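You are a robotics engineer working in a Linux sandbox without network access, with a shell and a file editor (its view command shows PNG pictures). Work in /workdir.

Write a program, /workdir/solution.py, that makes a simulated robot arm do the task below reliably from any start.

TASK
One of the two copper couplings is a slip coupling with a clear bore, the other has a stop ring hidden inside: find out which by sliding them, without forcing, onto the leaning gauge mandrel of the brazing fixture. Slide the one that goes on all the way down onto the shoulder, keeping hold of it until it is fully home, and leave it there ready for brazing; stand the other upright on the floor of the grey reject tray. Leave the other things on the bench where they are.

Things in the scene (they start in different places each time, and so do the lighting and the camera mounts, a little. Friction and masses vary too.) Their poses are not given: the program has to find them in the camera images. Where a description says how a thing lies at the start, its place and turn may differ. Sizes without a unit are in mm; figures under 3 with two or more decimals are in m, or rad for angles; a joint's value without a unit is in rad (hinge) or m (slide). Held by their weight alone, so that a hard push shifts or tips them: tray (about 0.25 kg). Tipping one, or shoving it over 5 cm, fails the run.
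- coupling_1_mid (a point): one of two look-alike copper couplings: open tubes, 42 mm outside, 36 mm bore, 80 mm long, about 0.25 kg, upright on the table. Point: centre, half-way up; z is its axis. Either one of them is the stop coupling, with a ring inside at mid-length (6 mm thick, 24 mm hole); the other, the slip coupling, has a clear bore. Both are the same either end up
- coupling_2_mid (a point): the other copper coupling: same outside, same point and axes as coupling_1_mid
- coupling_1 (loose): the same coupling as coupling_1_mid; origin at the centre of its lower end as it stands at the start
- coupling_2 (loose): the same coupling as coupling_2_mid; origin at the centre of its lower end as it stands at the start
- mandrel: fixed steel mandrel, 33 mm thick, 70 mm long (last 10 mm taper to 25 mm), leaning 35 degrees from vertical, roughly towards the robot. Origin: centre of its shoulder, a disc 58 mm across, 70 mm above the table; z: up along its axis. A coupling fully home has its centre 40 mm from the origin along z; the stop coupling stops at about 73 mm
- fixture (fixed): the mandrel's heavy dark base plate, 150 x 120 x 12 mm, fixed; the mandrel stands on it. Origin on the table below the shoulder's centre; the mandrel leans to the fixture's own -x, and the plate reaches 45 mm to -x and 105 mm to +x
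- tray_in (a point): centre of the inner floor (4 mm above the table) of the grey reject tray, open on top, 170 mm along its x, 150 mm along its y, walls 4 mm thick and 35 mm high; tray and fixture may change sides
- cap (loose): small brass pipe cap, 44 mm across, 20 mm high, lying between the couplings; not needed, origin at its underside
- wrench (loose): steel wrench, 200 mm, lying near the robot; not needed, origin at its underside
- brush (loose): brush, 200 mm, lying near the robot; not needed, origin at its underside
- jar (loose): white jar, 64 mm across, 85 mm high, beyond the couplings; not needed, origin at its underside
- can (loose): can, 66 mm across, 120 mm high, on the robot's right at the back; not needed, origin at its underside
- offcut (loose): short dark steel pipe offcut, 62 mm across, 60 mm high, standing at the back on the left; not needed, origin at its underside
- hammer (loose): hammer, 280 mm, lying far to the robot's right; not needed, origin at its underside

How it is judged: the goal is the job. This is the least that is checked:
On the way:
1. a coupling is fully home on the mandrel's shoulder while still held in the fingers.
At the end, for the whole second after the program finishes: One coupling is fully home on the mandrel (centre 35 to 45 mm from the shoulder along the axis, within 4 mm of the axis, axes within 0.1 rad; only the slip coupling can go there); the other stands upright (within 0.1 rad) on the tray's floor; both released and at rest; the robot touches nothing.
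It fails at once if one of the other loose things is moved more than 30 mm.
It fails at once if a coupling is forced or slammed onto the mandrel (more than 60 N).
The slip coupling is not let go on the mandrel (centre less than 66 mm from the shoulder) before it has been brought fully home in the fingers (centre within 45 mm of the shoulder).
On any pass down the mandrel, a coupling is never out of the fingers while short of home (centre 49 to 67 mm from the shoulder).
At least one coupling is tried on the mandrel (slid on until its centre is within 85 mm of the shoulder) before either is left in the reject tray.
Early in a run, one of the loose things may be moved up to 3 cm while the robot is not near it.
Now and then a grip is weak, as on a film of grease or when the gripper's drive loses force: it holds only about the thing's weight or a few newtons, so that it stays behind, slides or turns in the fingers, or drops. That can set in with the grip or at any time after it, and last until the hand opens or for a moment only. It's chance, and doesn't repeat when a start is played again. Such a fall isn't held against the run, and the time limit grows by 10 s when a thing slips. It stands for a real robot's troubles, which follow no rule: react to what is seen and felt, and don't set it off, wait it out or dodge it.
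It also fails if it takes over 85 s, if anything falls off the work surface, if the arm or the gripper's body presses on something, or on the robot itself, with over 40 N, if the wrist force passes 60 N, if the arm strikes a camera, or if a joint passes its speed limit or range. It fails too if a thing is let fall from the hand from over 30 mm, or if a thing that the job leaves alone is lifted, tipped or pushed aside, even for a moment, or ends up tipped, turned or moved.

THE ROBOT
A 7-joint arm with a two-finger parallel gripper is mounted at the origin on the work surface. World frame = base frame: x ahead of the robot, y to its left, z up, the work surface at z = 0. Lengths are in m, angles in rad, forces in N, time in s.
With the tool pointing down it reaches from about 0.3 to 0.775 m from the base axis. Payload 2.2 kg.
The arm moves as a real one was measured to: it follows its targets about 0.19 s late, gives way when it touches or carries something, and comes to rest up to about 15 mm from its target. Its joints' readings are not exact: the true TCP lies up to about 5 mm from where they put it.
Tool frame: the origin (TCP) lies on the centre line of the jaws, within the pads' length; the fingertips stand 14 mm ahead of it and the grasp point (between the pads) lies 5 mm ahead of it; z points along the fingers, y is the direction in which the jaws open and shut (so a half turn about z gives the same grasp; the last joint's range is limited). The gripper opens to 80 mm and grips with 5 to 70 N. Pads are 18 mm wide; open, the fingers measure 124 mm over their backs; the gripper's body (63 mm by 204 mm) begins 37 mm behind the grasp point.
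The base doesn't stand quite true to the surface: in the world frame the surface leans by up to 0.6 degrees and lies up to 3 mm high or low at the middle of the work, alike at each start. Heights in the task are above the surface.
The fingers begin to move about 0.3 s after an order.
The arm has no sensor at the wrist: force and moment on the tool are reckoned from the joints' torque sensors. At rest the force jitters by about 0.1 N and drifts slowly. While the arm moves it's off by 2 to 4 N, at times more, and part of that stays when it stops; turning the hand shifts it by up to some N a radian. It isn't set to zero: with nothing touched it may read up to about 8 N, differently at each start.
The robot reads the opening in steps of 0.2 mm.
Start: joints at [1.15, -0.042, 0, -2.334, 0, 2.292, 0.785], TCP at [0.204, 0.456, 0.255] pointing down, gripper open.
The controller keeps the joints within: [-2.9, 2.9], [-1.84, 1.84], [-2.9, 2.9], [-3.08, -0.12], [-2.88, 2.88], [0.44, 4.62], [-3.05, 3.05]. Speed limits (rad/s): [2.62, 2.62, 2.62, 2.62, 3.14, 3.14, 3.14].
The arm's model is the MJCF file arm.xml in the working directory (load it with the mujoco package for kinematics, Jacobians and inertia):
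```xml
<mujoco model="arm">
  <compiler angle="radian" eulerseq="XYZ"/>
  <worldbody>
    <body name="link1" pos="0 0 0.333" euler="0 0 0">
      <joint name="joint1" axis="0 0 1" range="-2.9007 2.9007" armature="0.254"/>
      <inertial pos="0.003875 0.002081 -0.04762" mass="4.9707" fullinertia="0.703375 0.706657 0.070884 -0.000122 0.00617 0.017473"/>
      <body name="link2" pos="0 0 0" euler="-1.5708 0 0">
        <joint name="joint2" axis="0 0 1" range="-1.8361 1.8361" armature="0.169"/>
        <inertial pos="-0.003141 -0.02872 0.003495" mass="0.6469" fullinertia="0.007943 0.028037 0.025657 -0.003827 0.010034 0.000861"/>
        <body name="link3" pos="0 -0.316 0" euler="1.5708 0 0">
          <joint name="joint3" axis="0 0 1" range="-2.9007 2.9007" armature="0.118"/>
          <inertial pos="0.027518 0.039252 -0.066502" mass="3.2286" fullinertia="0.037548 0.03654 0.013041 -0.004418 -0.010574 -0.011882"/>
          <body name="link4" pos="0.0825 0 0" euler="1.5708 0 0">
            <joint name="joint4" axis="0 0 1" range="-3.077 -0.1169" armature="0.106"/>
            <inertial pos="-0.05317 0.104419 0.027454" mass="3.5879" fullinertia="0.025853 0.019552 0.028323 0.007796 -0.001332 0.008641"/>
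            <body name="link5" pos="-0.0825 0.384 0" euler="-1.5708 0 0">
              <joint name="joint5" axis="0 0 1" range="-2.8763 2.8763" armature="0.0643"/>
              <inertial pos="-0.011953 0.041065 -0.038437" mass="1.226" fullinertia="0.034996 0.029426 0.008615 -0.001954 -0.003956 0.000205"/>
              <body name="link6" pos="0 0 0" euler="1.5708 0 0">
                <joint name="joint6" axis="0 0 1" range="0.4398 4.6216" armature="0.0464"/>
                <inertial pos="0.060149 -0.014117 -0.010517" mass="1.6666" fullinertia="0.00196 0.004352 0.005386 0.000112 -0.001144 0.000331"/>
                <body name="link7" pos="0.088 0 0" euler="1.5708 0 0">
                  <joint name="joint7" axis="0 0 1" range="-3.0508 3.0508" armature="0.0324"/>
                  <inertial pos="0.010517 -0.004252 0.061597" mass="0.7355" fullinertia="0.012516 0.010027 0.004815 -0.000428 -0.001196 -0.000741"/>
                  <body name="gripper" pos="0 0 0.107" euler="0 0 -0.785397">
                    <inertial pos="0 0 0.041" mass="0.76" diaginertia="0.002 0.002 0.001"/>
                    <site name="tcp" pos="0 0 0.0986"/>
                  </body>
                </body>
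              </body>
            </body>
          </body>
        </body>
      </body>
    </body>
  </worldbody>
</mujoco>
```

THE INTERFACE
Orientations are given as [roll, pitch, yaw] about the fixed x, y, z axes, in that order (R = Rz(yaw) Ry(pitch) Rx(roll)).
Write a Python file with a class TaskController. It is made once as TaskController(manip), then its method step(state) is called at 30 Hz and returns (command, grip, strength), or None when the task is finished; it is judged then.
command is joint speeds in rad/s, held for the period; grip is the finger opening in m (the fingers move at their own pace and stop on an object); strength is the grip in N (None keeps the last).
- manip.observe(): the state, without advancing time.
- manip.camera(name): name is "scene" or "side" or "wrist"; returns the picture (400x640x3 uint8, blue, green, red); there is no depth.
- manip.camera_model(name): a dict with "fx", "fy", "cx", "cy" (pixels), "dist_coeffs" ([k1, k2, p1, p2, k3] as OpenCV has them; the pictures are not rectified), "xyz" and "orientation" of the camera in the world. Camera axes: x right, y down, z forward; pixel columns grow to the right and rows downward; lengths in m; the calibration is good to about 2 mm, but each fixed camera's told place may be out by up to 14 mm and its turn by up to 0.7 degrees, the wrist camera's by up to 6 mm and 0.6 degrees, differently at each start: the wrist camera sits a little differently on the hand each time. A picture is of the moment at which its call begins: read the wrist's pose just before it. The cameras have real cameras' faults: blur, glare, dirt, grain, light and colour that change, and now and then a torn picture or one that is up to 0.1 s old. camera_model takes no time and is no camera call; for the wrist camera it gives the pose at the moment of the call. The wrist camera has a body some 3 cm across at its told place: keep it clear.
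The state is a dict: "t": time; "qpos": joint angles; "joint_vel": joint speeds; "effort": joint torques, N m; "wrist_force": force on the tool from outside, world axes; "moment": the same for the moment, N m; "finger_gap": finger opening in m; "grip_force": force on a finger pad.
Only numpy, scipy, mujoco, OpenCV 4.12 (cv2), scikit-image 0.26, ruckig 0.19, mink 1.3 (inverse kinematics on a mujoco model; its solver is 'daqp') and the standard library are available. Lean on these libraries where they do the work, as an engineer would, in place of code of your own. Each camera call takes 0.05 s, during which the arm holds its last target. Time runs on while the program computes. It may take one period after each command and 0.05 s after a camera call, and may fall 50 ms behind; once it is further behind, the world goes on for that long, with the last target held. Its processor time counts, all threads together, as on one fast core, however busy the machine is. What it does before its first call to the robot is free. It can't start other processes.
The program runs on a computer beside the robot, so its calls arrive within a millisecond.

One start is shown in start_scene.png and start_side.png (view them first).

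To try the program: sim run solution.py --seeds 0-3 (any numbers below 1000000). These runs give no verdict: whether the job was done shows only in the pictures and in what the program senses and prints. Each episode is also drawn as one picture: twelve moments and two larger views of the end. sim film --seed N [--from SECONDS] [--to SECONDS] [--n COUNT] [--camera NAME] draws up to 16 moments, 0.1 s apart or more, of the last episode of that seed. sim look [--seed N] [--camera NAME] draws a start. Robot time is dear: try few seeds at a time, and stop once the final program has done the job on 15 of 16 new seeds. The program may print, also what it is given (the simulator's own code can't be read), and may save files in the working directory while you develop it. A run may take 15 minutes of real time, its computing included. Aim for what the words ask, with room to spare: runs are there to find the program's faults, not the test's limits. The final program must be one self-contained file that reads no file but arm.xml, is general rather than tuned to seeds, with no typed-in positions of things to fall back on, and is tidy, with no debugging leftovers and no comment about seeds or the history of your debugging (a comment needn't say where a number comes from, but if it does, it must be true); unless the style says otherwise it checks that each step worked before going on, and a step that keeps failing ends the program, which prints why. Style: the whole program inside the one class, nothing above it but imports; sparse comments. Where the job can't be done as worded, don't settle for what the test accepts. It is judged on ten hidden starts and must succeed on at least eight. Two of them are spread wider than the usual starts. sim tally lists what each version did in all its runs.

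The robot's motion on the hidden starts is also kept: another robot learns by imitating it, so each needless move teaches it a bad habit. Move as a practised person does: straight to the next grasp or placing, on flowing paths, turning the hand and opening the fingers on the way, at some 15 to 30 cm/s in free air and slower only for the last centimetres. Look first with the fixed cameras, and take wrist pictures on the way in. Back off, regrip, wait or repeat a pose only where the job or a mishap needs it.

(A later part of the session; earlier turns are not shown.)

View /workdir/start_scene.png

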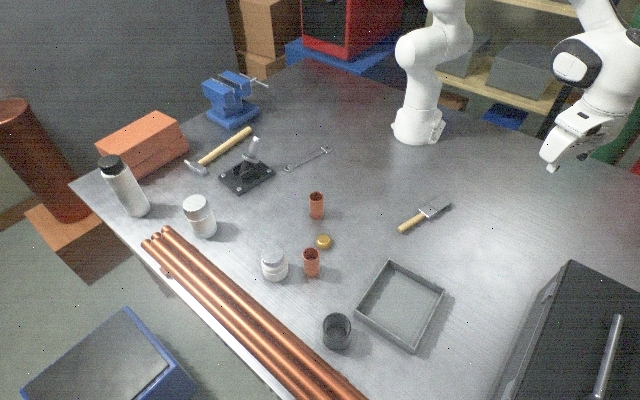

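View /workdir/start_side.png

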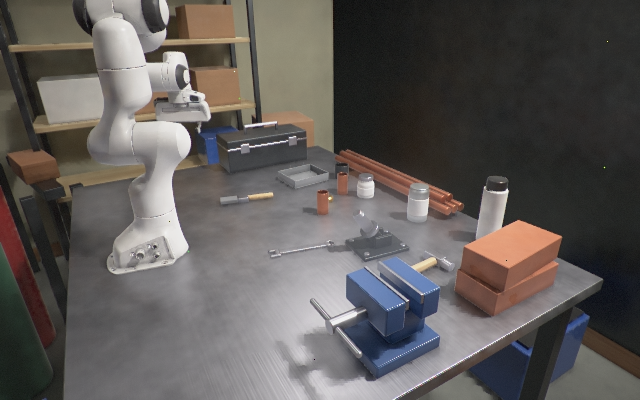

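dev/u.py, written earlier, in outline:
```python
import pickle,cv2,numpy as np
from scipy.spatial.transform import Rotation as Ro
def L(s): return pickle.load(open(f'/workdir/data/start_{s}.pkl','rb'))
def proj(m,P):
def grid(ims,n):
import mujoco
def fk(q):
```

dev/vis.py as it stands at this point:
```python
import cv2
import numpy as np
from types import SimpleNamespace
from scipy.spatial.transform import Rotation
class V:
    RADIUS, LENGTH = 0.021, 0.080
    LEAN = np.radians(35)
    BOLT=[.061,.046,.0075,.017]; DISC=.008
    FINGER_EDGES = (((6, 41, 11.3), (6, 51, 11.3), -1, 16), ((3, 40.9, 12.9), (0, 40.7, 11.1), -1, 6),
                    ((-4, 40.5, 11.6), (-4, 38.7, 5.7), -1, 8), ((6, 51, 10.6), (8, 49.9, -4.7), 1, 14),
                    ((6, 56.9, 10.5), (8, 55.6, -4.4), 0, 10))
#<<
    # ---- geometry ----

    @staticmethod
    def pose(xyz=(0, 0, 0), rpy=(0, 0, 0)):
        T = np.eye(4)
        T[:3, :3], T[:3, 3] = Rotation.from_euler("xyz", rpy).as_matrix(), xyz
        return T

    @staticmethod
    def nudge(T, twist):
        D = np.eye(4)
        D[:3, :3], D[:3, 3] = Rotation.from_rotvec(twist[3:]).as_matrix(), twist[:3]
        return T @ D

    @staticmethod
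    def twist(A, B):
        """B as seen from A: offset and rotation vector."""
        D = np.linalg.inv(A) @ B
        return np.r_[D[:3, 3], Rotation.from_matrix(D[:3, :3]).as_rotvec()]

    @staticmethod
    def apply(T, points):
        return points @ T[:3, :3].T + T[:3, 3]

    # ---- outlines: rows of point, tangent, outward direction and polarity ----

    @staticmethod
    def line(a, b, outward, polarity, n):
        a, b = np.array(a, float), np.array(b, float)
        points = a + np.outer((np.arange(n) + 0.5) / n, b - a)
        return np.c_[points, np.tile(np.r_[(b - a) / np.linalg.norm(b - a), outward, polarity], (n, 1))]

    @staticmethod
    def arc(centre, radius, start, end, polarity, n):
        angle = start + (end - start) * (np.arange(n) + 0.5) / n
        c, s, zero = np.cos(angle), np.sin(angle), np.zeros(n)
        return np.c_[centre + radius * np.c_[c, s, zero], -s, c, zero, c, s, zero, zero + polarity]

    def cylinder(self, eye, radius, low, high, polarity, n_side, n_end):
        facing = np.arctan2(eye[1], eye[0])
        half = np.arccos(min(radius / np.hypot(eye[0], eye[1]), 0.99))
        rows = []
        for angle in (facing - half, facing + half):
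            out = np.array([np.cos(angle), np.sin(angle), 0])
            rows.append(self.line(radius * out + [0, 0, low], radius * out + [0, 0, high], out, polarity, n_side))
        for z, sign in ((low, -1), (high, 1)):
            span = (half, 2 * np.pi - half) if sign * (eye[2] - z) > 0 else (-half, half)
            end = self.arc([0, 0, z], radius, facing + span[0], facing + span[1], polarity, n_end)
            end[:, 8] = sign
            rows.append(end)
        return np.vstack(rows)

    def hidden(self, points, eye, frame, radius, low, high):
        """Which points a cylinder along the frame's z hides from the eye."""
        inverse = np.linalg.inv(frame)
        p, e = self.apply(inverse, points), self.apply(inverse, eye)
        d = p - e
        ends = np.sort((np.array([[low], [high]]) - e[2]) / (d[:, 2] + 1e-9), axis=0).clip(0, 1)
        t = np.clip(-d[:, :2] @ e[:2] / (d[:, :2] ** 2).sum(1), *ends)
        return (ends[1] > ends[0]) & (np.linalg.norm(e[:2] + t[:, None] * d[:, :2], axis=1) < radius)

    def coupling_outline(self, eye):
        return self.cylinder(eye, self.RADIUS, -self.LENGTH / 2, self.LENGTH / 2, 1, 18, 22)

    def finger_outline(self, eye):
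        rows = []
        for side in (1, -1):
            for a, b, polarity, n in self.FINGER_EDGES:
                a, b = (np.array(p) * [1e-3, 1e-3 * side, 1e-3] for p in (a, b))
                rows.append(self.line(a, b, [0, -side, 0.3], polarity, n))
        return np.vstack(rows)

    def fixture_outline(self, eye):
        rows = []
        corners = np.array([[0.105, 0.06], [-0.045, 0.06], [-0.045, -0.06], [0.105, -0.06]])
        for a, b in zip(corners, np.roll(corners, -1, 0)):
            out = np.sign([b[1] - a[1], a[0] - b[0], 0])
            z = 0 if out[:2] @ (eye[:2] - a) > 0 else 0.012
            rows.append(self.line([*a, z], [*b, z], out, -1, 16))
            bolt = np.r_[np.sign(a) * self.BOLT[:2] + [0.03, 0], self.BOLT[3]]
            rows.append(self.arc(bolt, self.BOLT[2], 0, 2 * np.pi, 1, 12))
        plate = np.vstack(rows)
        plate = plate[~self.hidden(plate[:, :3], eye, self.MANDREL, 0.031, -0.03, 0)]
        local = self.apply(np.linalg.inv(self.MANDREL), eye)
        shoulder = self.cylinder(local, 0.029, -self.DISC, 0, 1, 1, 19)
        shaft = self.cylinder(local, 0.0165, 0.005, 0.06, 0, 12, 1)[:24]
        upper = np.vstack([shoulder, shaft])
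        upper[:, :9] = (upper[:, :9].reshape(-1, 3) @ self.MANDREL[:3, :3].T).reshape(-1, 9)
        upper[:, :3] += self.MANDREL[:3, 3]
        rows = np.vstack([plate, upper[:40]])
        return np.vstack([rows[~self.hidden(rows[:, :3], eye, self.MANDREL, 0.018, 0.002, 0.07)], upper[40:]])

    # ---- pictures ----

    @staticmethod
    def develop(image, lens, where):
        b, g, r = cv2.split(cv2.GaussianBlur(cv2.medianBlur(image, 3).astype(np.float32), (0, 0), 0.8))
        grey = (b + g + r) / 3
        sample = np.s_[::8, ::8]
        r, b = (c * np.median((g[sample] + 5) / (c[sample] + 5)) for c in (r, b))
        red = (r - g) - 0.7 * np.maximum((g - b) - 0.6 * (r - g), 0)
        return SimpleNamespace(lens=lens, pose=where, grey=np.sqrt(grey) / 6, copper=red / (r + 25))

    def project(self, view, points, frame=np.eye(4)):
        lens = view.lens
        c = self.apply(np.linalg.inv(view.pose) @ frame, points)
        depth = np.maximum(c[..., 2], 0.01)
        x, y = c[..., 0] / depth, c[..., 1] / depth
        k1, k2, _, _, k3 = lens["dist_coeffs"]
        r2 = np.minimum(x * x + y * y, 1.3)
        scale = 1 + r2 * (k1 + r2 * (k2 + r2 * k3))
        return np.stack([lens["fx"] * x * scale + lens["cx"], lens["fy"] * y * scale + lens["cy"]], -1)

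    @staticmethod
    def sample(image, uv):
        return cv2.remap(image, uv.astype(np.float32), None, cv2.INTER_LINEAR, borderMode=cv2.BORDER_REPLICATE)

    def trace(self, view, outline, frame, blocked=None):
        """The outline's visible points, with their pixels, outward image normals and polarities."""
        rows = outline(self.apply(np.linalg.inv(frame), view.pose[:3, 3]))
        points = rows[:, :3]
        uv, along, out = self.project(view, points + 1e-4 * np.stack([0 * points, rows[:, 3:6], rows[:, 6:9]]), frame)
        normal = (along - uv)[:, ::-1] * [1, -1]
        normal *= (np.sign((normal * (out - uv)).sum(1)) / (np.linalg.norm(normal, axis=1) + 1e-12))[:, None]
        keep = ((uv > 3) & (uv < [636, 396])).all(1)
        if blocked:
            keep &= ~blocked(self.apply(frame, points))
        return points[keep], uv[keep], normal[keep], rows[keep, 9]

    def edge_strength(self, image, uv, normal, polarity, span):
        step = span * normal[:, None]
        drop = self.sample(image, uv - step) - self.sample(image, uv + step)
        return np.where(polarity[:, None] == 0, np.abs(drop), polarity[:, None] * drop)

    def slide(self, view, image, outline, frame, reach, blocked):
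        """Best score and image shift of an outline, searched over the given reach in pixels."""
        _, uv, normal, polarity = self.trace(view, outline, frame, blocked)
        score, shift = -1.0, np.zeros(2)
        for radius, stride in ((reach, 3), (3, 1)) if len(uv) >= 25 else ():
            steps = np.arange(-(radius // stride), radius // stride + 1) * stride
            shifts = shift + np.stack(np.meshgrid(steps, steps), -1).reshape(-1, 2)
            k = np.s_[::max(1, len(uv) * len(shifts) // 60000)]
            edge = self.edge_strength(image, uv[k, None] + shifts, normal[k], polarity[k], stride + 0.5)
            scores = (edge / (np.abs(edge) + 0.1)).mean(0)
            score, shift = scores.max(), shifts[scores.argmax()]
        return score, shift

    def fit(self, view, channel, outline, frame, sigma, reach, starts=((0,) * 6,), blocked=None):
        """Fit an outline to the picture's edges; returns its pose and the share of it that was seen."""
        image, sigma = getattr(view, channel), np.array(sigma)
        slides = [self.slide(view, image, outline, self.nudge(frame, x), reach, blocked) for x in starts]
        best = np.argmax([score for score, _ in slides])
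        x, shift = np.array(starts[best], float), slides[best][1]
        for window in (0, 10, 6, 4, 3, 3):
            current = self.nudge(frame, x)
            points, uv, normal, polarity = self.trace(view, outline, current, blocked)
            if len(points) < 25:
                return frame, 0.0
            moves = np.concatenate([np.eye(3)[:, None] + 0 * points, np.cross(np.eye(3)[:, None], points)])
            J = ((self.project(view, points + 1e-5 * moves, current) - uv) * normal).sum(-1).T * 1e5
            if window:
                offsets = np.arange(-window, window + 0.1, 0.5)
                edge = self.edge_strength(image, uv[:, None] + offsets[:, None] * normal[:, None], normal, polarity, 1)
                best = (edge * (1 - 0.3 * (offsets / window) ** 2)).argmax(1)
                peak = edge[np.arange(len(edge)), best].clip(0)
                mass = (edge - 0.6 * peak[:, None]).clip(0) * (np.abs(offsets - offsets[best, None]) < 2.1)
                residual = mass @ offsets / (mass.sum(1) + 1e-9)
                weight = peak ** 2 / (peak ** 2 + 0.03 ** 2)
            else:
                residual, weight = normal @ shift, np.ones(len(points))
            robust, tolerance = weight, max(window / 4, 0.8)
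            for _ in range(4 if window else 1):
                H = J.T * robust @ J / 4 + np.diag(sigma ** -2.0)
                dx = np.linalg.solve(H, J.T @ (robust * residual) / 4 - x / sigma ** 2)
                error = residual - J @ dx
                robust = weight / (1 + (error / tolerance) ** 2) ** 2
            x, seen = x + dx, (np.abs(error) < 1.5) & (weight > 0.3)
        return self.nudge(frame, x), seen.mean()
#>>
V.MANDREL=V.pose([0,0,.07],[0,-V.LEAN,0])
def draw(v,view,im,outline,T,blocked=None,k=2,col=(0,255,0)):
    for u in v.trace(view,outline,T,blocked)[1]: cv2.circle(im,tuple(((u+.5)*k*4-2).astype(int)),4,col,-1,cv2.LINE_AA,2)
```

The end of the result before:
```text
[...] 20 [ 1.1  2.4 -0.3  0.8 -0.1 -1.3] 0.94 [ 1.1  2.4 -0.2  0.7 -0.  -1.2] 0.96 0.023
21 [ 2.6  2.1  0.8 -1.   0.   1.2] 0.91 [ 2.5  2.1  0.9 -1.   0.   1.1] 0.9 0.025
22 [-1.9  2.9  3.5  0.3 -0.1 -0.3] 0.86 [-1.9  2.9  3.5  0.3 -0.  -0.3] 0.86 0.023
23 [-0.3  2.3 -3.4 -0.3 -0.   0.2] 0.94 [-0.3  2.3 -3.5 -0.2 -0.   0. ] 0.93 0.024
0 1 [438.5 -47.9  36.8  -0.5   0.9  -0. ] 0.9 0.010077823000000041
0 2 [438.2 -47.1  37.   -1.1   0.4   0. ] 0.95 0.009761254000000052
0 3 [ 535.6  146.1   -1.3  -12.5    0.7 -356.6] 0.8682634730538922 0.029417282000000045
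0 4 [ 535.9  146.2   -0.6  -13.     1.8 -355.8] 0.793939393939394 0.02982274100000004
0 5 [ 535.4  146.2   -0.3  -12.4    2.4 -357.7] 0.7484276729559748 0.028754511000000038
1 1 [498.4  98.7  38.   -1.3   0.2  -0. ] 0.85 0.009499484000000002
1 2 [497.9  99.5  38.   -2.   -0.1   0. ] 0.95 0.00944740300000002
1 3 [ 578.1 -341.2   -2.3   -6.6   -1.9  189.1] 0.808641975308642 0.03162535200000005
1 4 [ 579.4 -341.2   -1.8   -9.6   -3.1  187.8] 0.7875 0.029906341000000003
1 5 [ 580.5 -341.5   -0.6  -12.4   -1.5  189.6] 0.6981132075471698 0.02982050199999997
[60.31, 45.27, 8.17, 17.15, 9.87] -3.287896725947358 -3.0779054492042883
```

```bash
cd /workdir/dev; sed -i 's/BOLT=\[.061,.046,.0075,.017\]; DISC=.008/BOLT=[.06,.045,.008,.017]; DISC=.01/' vis.py
cat > ../solution.py <<'E'
import itertools
from collections import deque
from pathlib import Path
from types import SimpleNamespace

import cv2
import mujoco
import numpy as np
from scipy.spatial.transform import Rotation


class TaskController:
    """Gauges two couplings on a leaning mandrel, seats the slip one and rejects the other."""

    DT, LAG = 1 / 30, 0.19
    RADIUS, LENGTH = 0.021, 0.080
    LEAN = np.radians(35)
    # Distances of a coupling's centre from the shoulder.
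    HOME, STOP, TIP = 0.040, 0.073, 0.110
    OPEN, GRIP_FORCE = 0.066, 60.0
    # The arm's impedance and joint friction, fitted to its motion in free air.
    JOINT_STIFFNESS = np.array([65, 44, 76, 16, 65, 79, 10])
    TOOL_STIFFNESS = np.array([400, 400, 400, 19, 19, 19])
    FRICTION = np.array([1.3, 1.0, 1.2, 0.75, 1.5, 1.9, 0.33])
    # Edges of an open fingertip in the tool frame (mm): ends, polarity, number of samples.
    FINGER_EDGES = (((6, 41, 11.3), (6, 51, 11.3), -1, 16), ((3, 40.9, 12.9), (0, 40.7, 11.1), -1, 6),
                    ((-4, 40.5, 11.6), (-4, 38.7, 5.7), -1, 8), ((6, 51, 10.6), (8, 49.9, -4.7), 1, 14),
                    ((6, 56.9, 10.5), (8, 55.6, -4.4), 0, 10))

    def __init__(self, manip):
        cv2.setNumThreads(1)
        self.manip = manip
        self.model = mujoco.MjModel.from_xml_path("arm.xml")
        self.data = mujoco.MjData(self.model)
        self.MANDREL = self.pose((0, 0, 0.07), (0, -self.LEAN, 0))
        self.GRIP = self.pose((0, 0, 0.023), (np.pi, 0, 0))
        self.smoothing = np.hanning(17)[1:-1] / np.hanning(17).sum()
        self.opening, self.firm = 0.08, True
        self.job = None

    def step(self, state):
        self.sense(state)
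        if self.job is None:
            self.start_servo()
            self.job = self.run()
        while True:
            try:
                next(self.job)
            except StopIteration:
                return None
            except RuntimeError as reason:
                print(f"Stopped: {reason}")
                return None
            self.advance()
            if self.clock > self.now + self.DT / 2:
                return self.servo(), self.opening, self.GRIP_FORCE

#JOB
    # ---- arm ----

    def kinematics(self, q):
        self.data.qpos[:] = q
        mujoco.mj_kinematics(self.model, self.data)
        mujoco.mj_comPos(self.model, self.data)
        T, J = np.eye(4), np.zeros((6, 7))
        T[:3, :3], T[:3, 3] = self.data.site_xmat[0].reshape(3, 3), self.data.site_xpos[0]
        mujoco.mj_jacSite(self.model, self.data, J[:3], J[3:], 0)
        return T, J

    def sense(self, state):
        self.state, self.now = state, state["t"]
        self.hand, self.jacobian = self.kinematics(state["qpos"])
        self.velocity = self.jacobian @ state["joint_vel"]

    def start_servo(self):
        self.clock = self.now
        self.q_ref, self.q_sent = self.state["qpos"].copy(), self.state["qpos"].copy()
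        self.q_rate, self.trim, self.boost = np.zeros((3, 7))
        self.aim = self.reference = self.hand
        self.aims = deque([self.aim] * len(self.smoothing), len(self.smoothing))
        self.history = deque([(self.clock, self.q_ref)], 15)

    def advance(self):
        """One period of the reference: the aim, smoothed over half a second, turned into joint angles."""
        self.clock = max(self.clock, self.now - 0.1) + self.DT
        self.aims.append(self.aim)
        self.reference = np.tensordot(self.smoothing, self.aims, 1)
        u, _, vt = np.linalg.svd(self.reference[:3, :3])
        self.reference[:3, :3] = u @ vt
        q, (low, high) = self.q_ref, self.model.jnt_range.T
        weight = np.array([1, 1, 1, 1, 1, 1, 1, 1])[:7]
        for _ in range(2):
            T, J = self.kinematics(q)
            error = (self.twist(T, self.reference).reshape(2, 3) @ T[:3, :3].T).ravel()
            inverse = np.linalg.solve(J @ J.T + 2e-4 * np.eye(6), J).T
            dq = inverse @ error
            posture = -q * [0, 0, 1, 0, 0.3, 0, 0]
            q = q + dq + (posture - inverse @ J @ posture) * np.linalg.norm(dq)
        dq = np.clip(q, low + 0.08, high - 0.08) - self.q_ref
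        dq /= max(1, np.abs(dq).max() / (1.8 * self.DT))
        self.q_ref, self.q_rate = self.q_ref + dq, dq / self.DT
        self.history.append((self.clock, self.q_ref))

    def servo(self):
        """Joint speeds that follow the reference; when not firm, the arm is left to give way."""
        times, angles = map(np.array, zip(*self.history))
        error = np.array([np.interp(self.now - self.LAG, times, a) for a in angles.T]) - self.state["qpos"]
        J = self.jacobian
        stiffness = np.diag(self.JOINT_STIFFNESS) + J.T * self.TOOL_STIFFNESS @ J
        boost = np.linalg.solve(stiffness, self.KF * self.FRICTION * np.tanh(self.q_rate / self.VF))
        if self.firm:
            self.trim = np.clip(self.trim + self.KI * self.DT * error, -0.06, 0.06)
            boost += self.KP * error
        self.boost += 0.5 * (boost - self.boost)
        behind = self.q_ref + self.trim + self.boost - self.q_sent - self.q_rate * self.DT
        command = np.clip(self.q_rate + 0.5 * behind / self.DT, -2.1, 2.1)
        self.q_sent = self.q_sent + command * self.DT
        return command

#VIS
E
python - <<'E'
t=open('/workdir/solution.py').read();v=open('vis.py').read();v=v[v.index('#<<')+4:v.index('#>>')]
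v=v.replace("np.sign(a) * self.BOLT[:2] + [0.03, 0], self.BOLT[3]","a - 0.015 * np.sign(a), 0.017").replace("self.BOLT[2]","0.008").replace("-self.DISC","-0.01")
t=t.replace("#VIS\n",v).replace("        weight = np.array([1, 1, 1, 1, 1, 1, 1, 1])[:7]\n","")
open('/workdir/solution.py','w').write(t)
E
cat > loc.py <<'E'
import sys,os;sys.path.insert(0,'/workdir');os.chdir('/workdir')
from u import *
from solution import TaskController as TC
np.set_printoptions(suppress=True,precision=1,linewidth=160)
P=np.load('dev/id.npy')
def simulate(c,T=60,fs=1):
    m=mujoco.MjModel.from_xml_path('arm.xml');m.opt.gravity[:]=0;m.opt.timestep=1/600;m.dof_frictionloss[:]=P[14:21]*fs;m.dof_damping[:]=P[7:14];m.opt.noslip_iterations=5;m.dof_solimp[:,:2]=.999;m.dof_solref[:,0]=.004
    d=mujoco.MjData(m);d.qpos[:]=[1.15,-.042,0,-2.334,0,2.292,.785];qt=d.qpos.copy();H=[qt]*int(P[25]*600-10);log=[]
    Kx=np.repeat(P[21:23],3);Dx=np.repeat(P[23:25],3)
    while d.time<T:
        r=c.step(dict(t=d.time,qpos=d.qpos.copy(),joint_vel=d.qvel.copy()))
        if r is None: break
        J=c.jacobian;K=np.diag(P[:7])+J.T*Kx@J;D=J.T*Dx@J
        log.append((d.time,c.hand,c.reference,r[0],d.qvel.copy(),d.qpos.copy(),c.tag))
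        for k in range(20):
            qt=qt+r[0]/600;H.append(qt);d.qfrc_applied[:]=K@(H.pop(0)-d.qpos)-D@d.qvel+P[26:33]*.7+J[2]*-c.load;mujoco.mj_step(m,d)
    return log
class T(TC):
    KF,VF,KI,KP=.8,.02,3,.5;load=0;tag=0;fx=(.5,.3,-.35)
    def go(s,B,v):
        A=s.aim;w=s.twist(A,B);n=int(max(np.linalg.norm(w[:3])/v,np.linalg.norm(w[3:])/.9)*30)+1
        for k in range(1,n+1): s.aim=s.nudge(A,w*k/n);yield
    def run(s):
        C=s.pose((.6,.0,.04))@s.GRIP;up=lambda T,d:s.nudge(T,[0,0,-d,0,0,0])
        yield from s.go(up(C,.11),.26);s.tag=1;yield from s.go(up(C,.04),.1);s.tag=2;yield from s.go(C,.07);yield from range(30)
        s.tag=0;s.load=2.5;yield from s.go(up(C,.12),.2)
        M=s.pose((*s.fx[:2],0),(0,0,s.fx[2]))@s.MANDREL@s.GRIP
        yield from s.go(up(M,.17),.25);s.tag=1;yield from s.go(up(M,.125),.06);s.tag=2;yield from s.go(up(M,.09),.04);s.tag=1;yield from s.go(up(M,.04),.04);yield from range(30)
def ev(show=False,fs=1,**kw):
    c=T(None);c.__dict__.update(kw);lg=simulate(c,fs=fs);t=np.array([l[0] for l in lg]);tag=np.array([l[6] for l in lg])
    e=np.array([c.twist(lg[max(i-7,0)][2],l[1]) for i,l in enumerate(lg)])*1e3;m=np.roll(tag,12)==2
    if show: plot(t,[('e',e[:,:3]),('r',e[:,3:]),('cmd',[l[3] for l in lg]),('v',[l[4] for l in lg]),('q',[l[5] for l in lg]),('tag',tag)],'dev/a.png',H=200)
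    return np.r_[np.linalg.norm(e[m,:2],axis=1).max(),np.linalg.norm(e[m,3:5],axis=1).max(),abs(e[:,:3]).max(),np.abs(np.diff([l[3] for l in lg],axis=0)).mean()*1e3]
if __name__=='__main__':
    for KF,VF,KI,KP in [(0,.02,3,.5),(.8,.02,3,.5),(.8,.02,3,0),(.8,.02,4,1),(.8,.05,3,.5),(.8,.008,3,.5),(.5,.02,3,.5),(1,.02,2,.5),(.8,.02,6,1),(.8,.02,4,1.5),(0,.02,6,1.5)]:
        print(KF,VF,KI,KP,*[ev(fx=f,fs=fs,KF=KF,VF=VF,KI=KI,KP=KP) for f,fs in(((.5,.3,-.35),1),((.6,-.3,.35),.8),((.45,-.2,-.2),1.2))])
    ev(True)
E
OMP_NUM_THREADS=1 python loc.py
```

View /workdir/dev/a.png

```text
0 0.02 3 0.5 [ 3.7 17.8  9.1 10.5] [ 3.   9.5  9.2 10.5] [ 5.6 12.3 30.  13.9]
0.8 0.02 3 0.5 [ 1.6  9.4 10.1 11.7] [ 1.8  6.4  9.3 11.7] [ 4.1  9.7 31.7 15.4]
0.8 0.02 3 0 [ 2.5 15.6 10.6 11.5] [ 2.4  6.4 11.  11.4] [ 8.3 13.9 33.6 14.7]
0.8 0.02 4 1 [ 7.4 10.5 10.4 16.2] [ 6.1 11.4  8.4 14.6] [ 8.3 14.8 23.7 20.4]
0.8 0.05 3 0.5 [ 1.9 10.7  9.7 10.8] [ 1.8  7.   9.7 10.8] [ 4.   9.9 31.7 14.3]
0.8 0.008 3 0.5 [ 1.6  9.4  9.4 12.5] [ 1.6  5.8  8.9 12.7] [ 4.1  9.6 31.7 16.4]
0.5 0.02 3 0.5 [ 2.2 14.7  9.8 10.9] [ 1.8  6.8  9.1 10.8] [ 4.  11.4 31.1 14.4]
1 0.02 2 0.5 [ 2.4  7.4 10.5 12.1] [ 2.6  7.1 10.1 12.2] [ 2.3  7.8 31.5 15.9]
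0.8 0.02 6 1 [153.1 144.6 188.6 157.8] [168.6 127.6 130.5 151. ] [ 81.3 154.4 114.2  92.3]
0.8 0.02 4 1.5 [254.1 354.2 256.7 223.6] [252.3 418.1 268.5 213.7] [147.4 167.7 177.8 196.4]
0 0.02 6 1.5 [235.5 418.  227.4 281.6] [233.3 416.2 256.4 277.2] [191.4 204.1 212.3 287. ]
```

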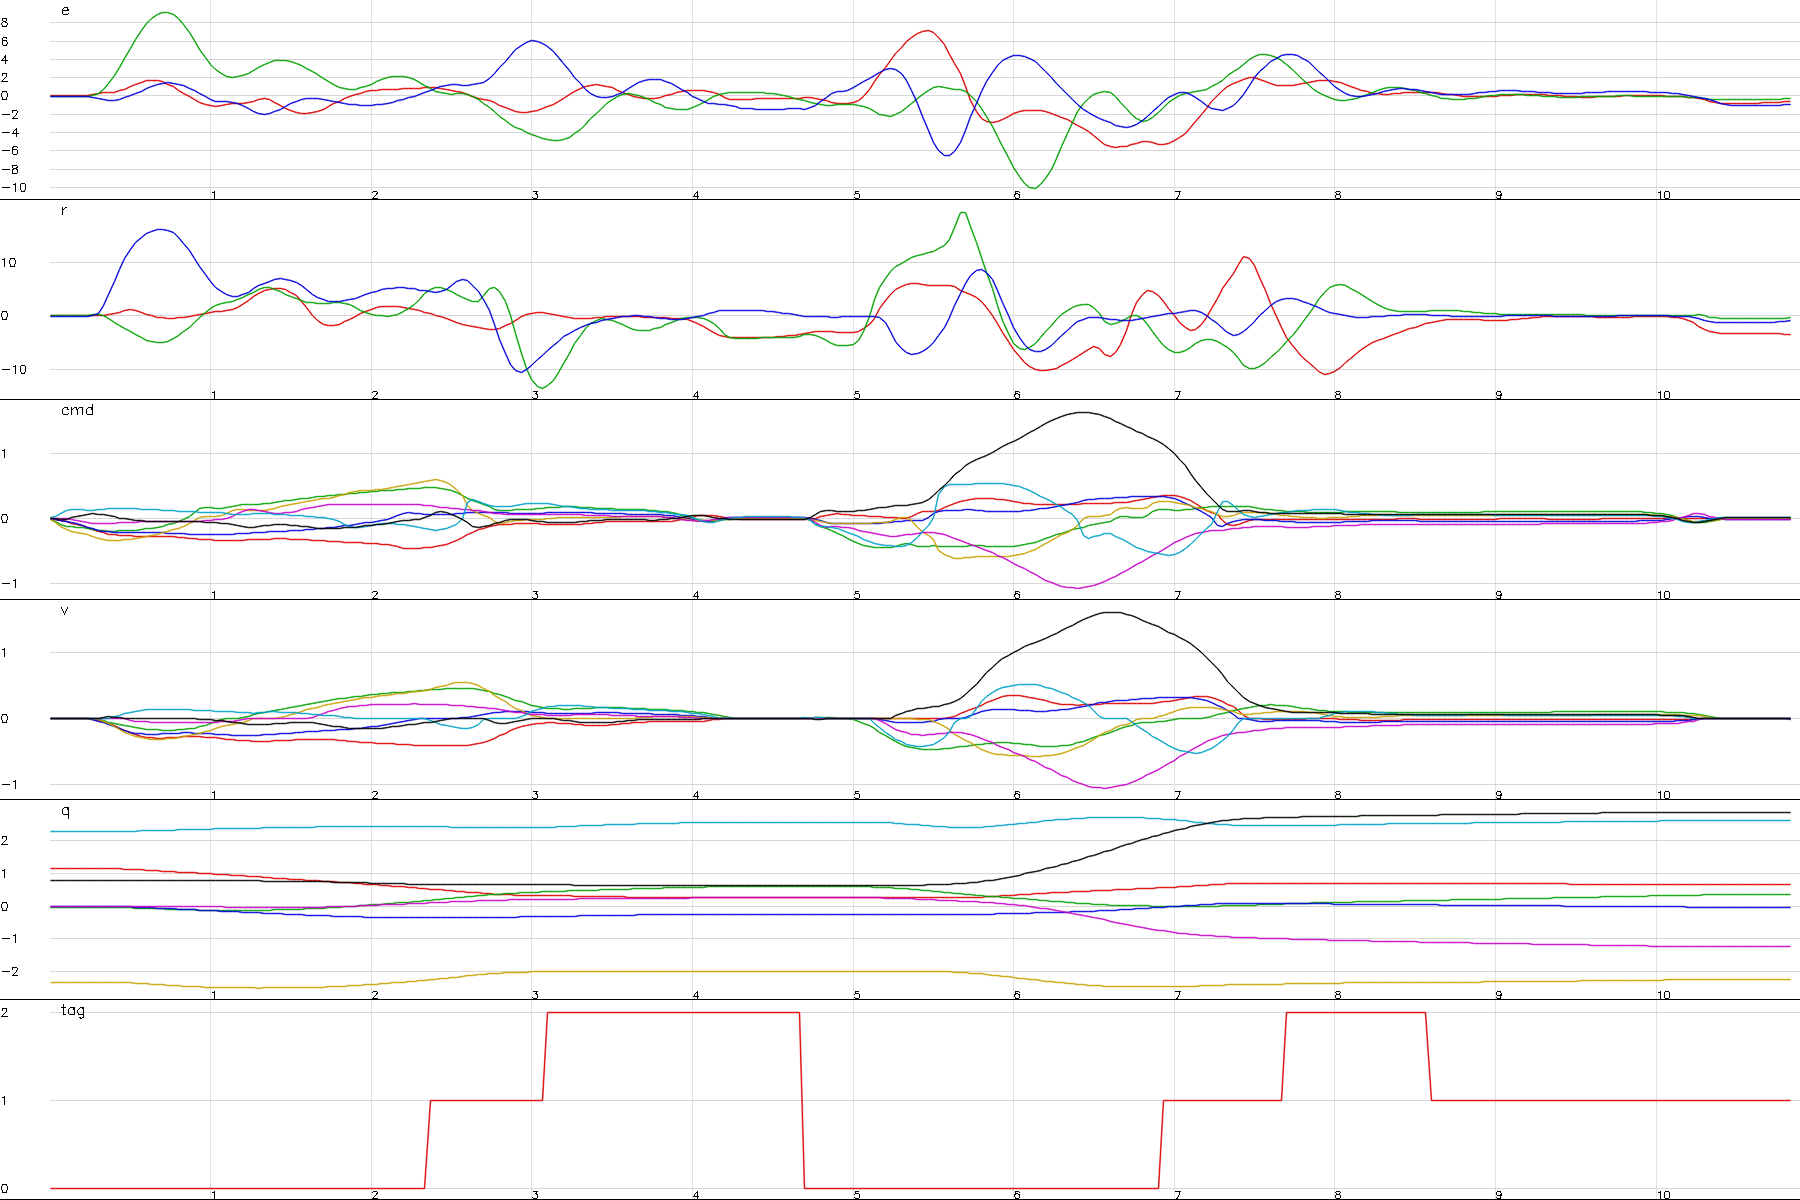

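```bash
cd /workdir; sed -i 's/posture = -q \* \[0, 0, 1, 0, 0.3, 0, 0\]/posture = -q * self.POSTURE/' solution.py; cd dev; cat > kin.py <<'E'
from loc import *
np.set_printoptions(precision=2)
for post in ([0,0,1,0,.3,0,0],[0,0,0,0,0,0,0],[0,0,.3,0,1.5,0,0]):
  print(post)
  for fx in [(.45,.3,-.45),(.42,.15,-.45),(.45,-.2,-.2),(.42,-.15,.4),(.6,-.33,.45),(.6,.38,-.45),(.7,-.12,-.4),(.42,.35,.3),(.42,0.12,.1)]:
    c=T(None);c.fx=fx;c.POSTURE=np.array(post);c.sense(dict(t=0,qpos=np.array([1.15,-.042,0,-2.334,0,2.292,.785]),joint_vel=np.zeros(7)));c.start_servo();Q=[];E=[]
    for _ in c.run(): c.advance();Q.append(c.q_ref);E.append(np.linalg.norm(c.twist(c.reference,c.kinematics(c.q_ref)[0])[:3]))
    Q=np.array(Q);print(fx,Q[-1],abs(np.diff(Q,axis=0)).max(0)*30,round(max(E)*1e3,1),Q[:,3].min().round(2))
E
python kin.py
```

```text
[0, 0, 1, 0, 0.3, 0, 0]
(0.45, 0.3, -0.45) [ 0.78  0.28 -0.05 -2.35 -1.18  2.54  2.97] [0.44 0.5  0.39 0.72 1.   0.6  1.59] 0.0 -2.53
(0.42, 0.15, -0.45) [ 0.44  0.06 -0.   -2.67 -1.58  2.68  2.97] [0.44 0.68 0.7  0.98 1.28 0.74 1.8 ] 0.0 -2.87
(0.45, -0.2, -0.2) [ 1.6  -0.51 -2.01 -2.79  0.46  3.68 -0.1 ] [0.92 0.7  0.85 1.02 0.52 0.83 0.61] 40.0 -3.0
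(0.42, -0.15, 0.4) [ 0.07  0.06 -0.48 -2.67  1.65  2.68 -1.58] [0.44 0.69 0.57 0.99 0.94 0.74 1.56] 0.0 -2.92
(0.6, -0.33, 0.45) [-0.65  0.57  0.05 -1.9   1.01  2.54 -1.11] [0.68 0.47 0.24 0.56 0.75 0.51 1.36] 0.0 -2.52
(0.6, 0.38, -0.45) [ 0.86  0.65 -0.2  -1.78 -0.81  2.53  2.6 ] [0.44 0.47 0.24 0.56 0.74 0.49 1.3 ] 0.0 -2.52
(0.7, -0.12, -0.4) [ 0.17  0.62 -0.39 -2.07 -0.42  3.26  1.53] [0.67 0.47 1.01 0.56 1.49 0.97 1.69] 0.0 -2.52
(0.42, 0.35, 0.3) [ 0.22  0.28  0.43 -2.39 -1.93  2.84  2.94] [0.55 0.57 1.01 0.82 1.23 0.65 1.52] 0.0 -2.78
(0.42, 0.12, 0.1) [ 0.28  0.21  0.19 -2.96  0.4   3.79  0.74] [0.89 0.94 0.8  1.14 1.1  0.88 0.91] 144.6 -3.0
[0, 0, 0, 0, 0, 0, 0]
(0.45, 0.3, -0.45) [ 1.09  0.3  -0.37 -2.36 -1.08  2.62  2.95] [0.61 0.52 0.41 0.73 1.3  0.62 1.79] 0.0 -2.53
(0.42, 0.15, -0.45) [ 0.62  0.06 -0.18 -2.67 -1.57  2.69  2.97] [0.62 0.73 1.   1.   1.56 0.8  1.8 ] 14.7 -2.85
(0.45, -0.2, -0.2) [ 0.2   0.45 -0.88 -2.7  -0.87  3.85  1.37] [1.02 0.76 0.5  1.03 1.24 0.87 0.72] 18.1 -3.0
(0.42, -0.15, 0.4) [ 1.15 -0.59 -1.76 -2.85  0.28  3.27 -0.63] [0.57 0.82 0.46 0.99 0.36 0.76 0.91] 0.0 -2.96
(0.6, -0.33, 0.45) [-0.3   0.61 -0.36 -1.87  1.24  2.38 -1.2 ] [0.56 0.51 0.29 0.57 0.72 0.6  1.33] 0.0 -2.52
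(0.6, 0.38, -0.45) [ 1.27  0.77 -0.66 -1.83 -0.3   2.67  2.3 ] [0.66 0.51 0.29 0.57 0.6  0.48 1.21] 0.0 -2.52
(0.7, -0.12, -0.4) [ 0.22  0.63 -0.35 -2.09  0.16  3.26  1.01] [0.49 0.51 0.61 0.57 0.35 0.99 0.69] 0.0 -2.52
(0.42, 0.35, 0.3) [ 0.45  0.26  0.19 -2.38 -1.94  2.89  2.97] [0.43 0.61 0.82 0.82 1.41 0.68 1.61] 0.0 -2.75
(0.42, 0.12, 0.1) [-1.56 -0.64  1.82 -2.93 -0.61  3.85  1.81] [1.38 0.87 1.42 1.16 1.59 0.92 1.35] 102.4 -3.0
[0, 0, 0.3, 0, 1.5, 0, 0]
(0.45, 0.3, -0.45) [ 0.9   0.28 -0.17 -2.35 -1.14  2.57  2.97] [0.42 0.51 0.48 0.72 1.08 0.59 1.64] 0.0 -2.53
(0.42, 0.15, -0.45) [ 0.12  0.06  0.31 -2.67 -1.58  2.67  2.97] [0.92 0.69 1.15 0.99 1.38 0.75 1.8 ] 2.1 -2.88
(0.45, -0.2, -0.2) [ 1.69 -0.43 -2.15 -2.81  0.26  3.65  0.11] [0.92 0.7  0.86 1.02 0.47 0.84 0.62] 39.4 -3.0
(0.42, -0.15, 0.4) [ 1.15 -0.59 -1.77 -2.85  0.22  3.27 -0.59] [0.48 0.83 0.87 0.99 0.67 0.74 1.33] 0.0 -2.96
(0.6, -0.33, 0.45) [-0.78  0.58  0.19 -1.91  0.92  2.59 -1.07] [0.77 0.48 0.31 0.57 0.71 0.48 1.33] 0.0 -2.52
(0.6, 0.38, -0.45) [ 1.17  0.72 -0.55 -1.82 -0.46  2.64  2.4 ] [0.65 0.48 0.27 0.57 0.67 0.46 1.25] 0.0 -2.52
(0.7, -0.12, -0.4) [ 0.2   0.62 -0.37 -2.09 -0.08  3.26  1.23] [0.93 0.48 1.16 0.57 0.89 0.98 1.2 ] 0.0 -2.52
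(0.42, 0.35, 0.3) [-1.38 -0.52  2.15 -2.62 -0.26  3.46  1.7 ] [1.14 0.57 1.76 0.82 1.04 0.65 1.27] 0.0 -2.83
(0.42, 0.12, 0.1) [-0.34  0.32  0.84 -2.92  0.65  3.87  0.45] [1.8  1.08 1.71 1.15 1.77 0.88 1.8 ] 148.2 -3.0
```

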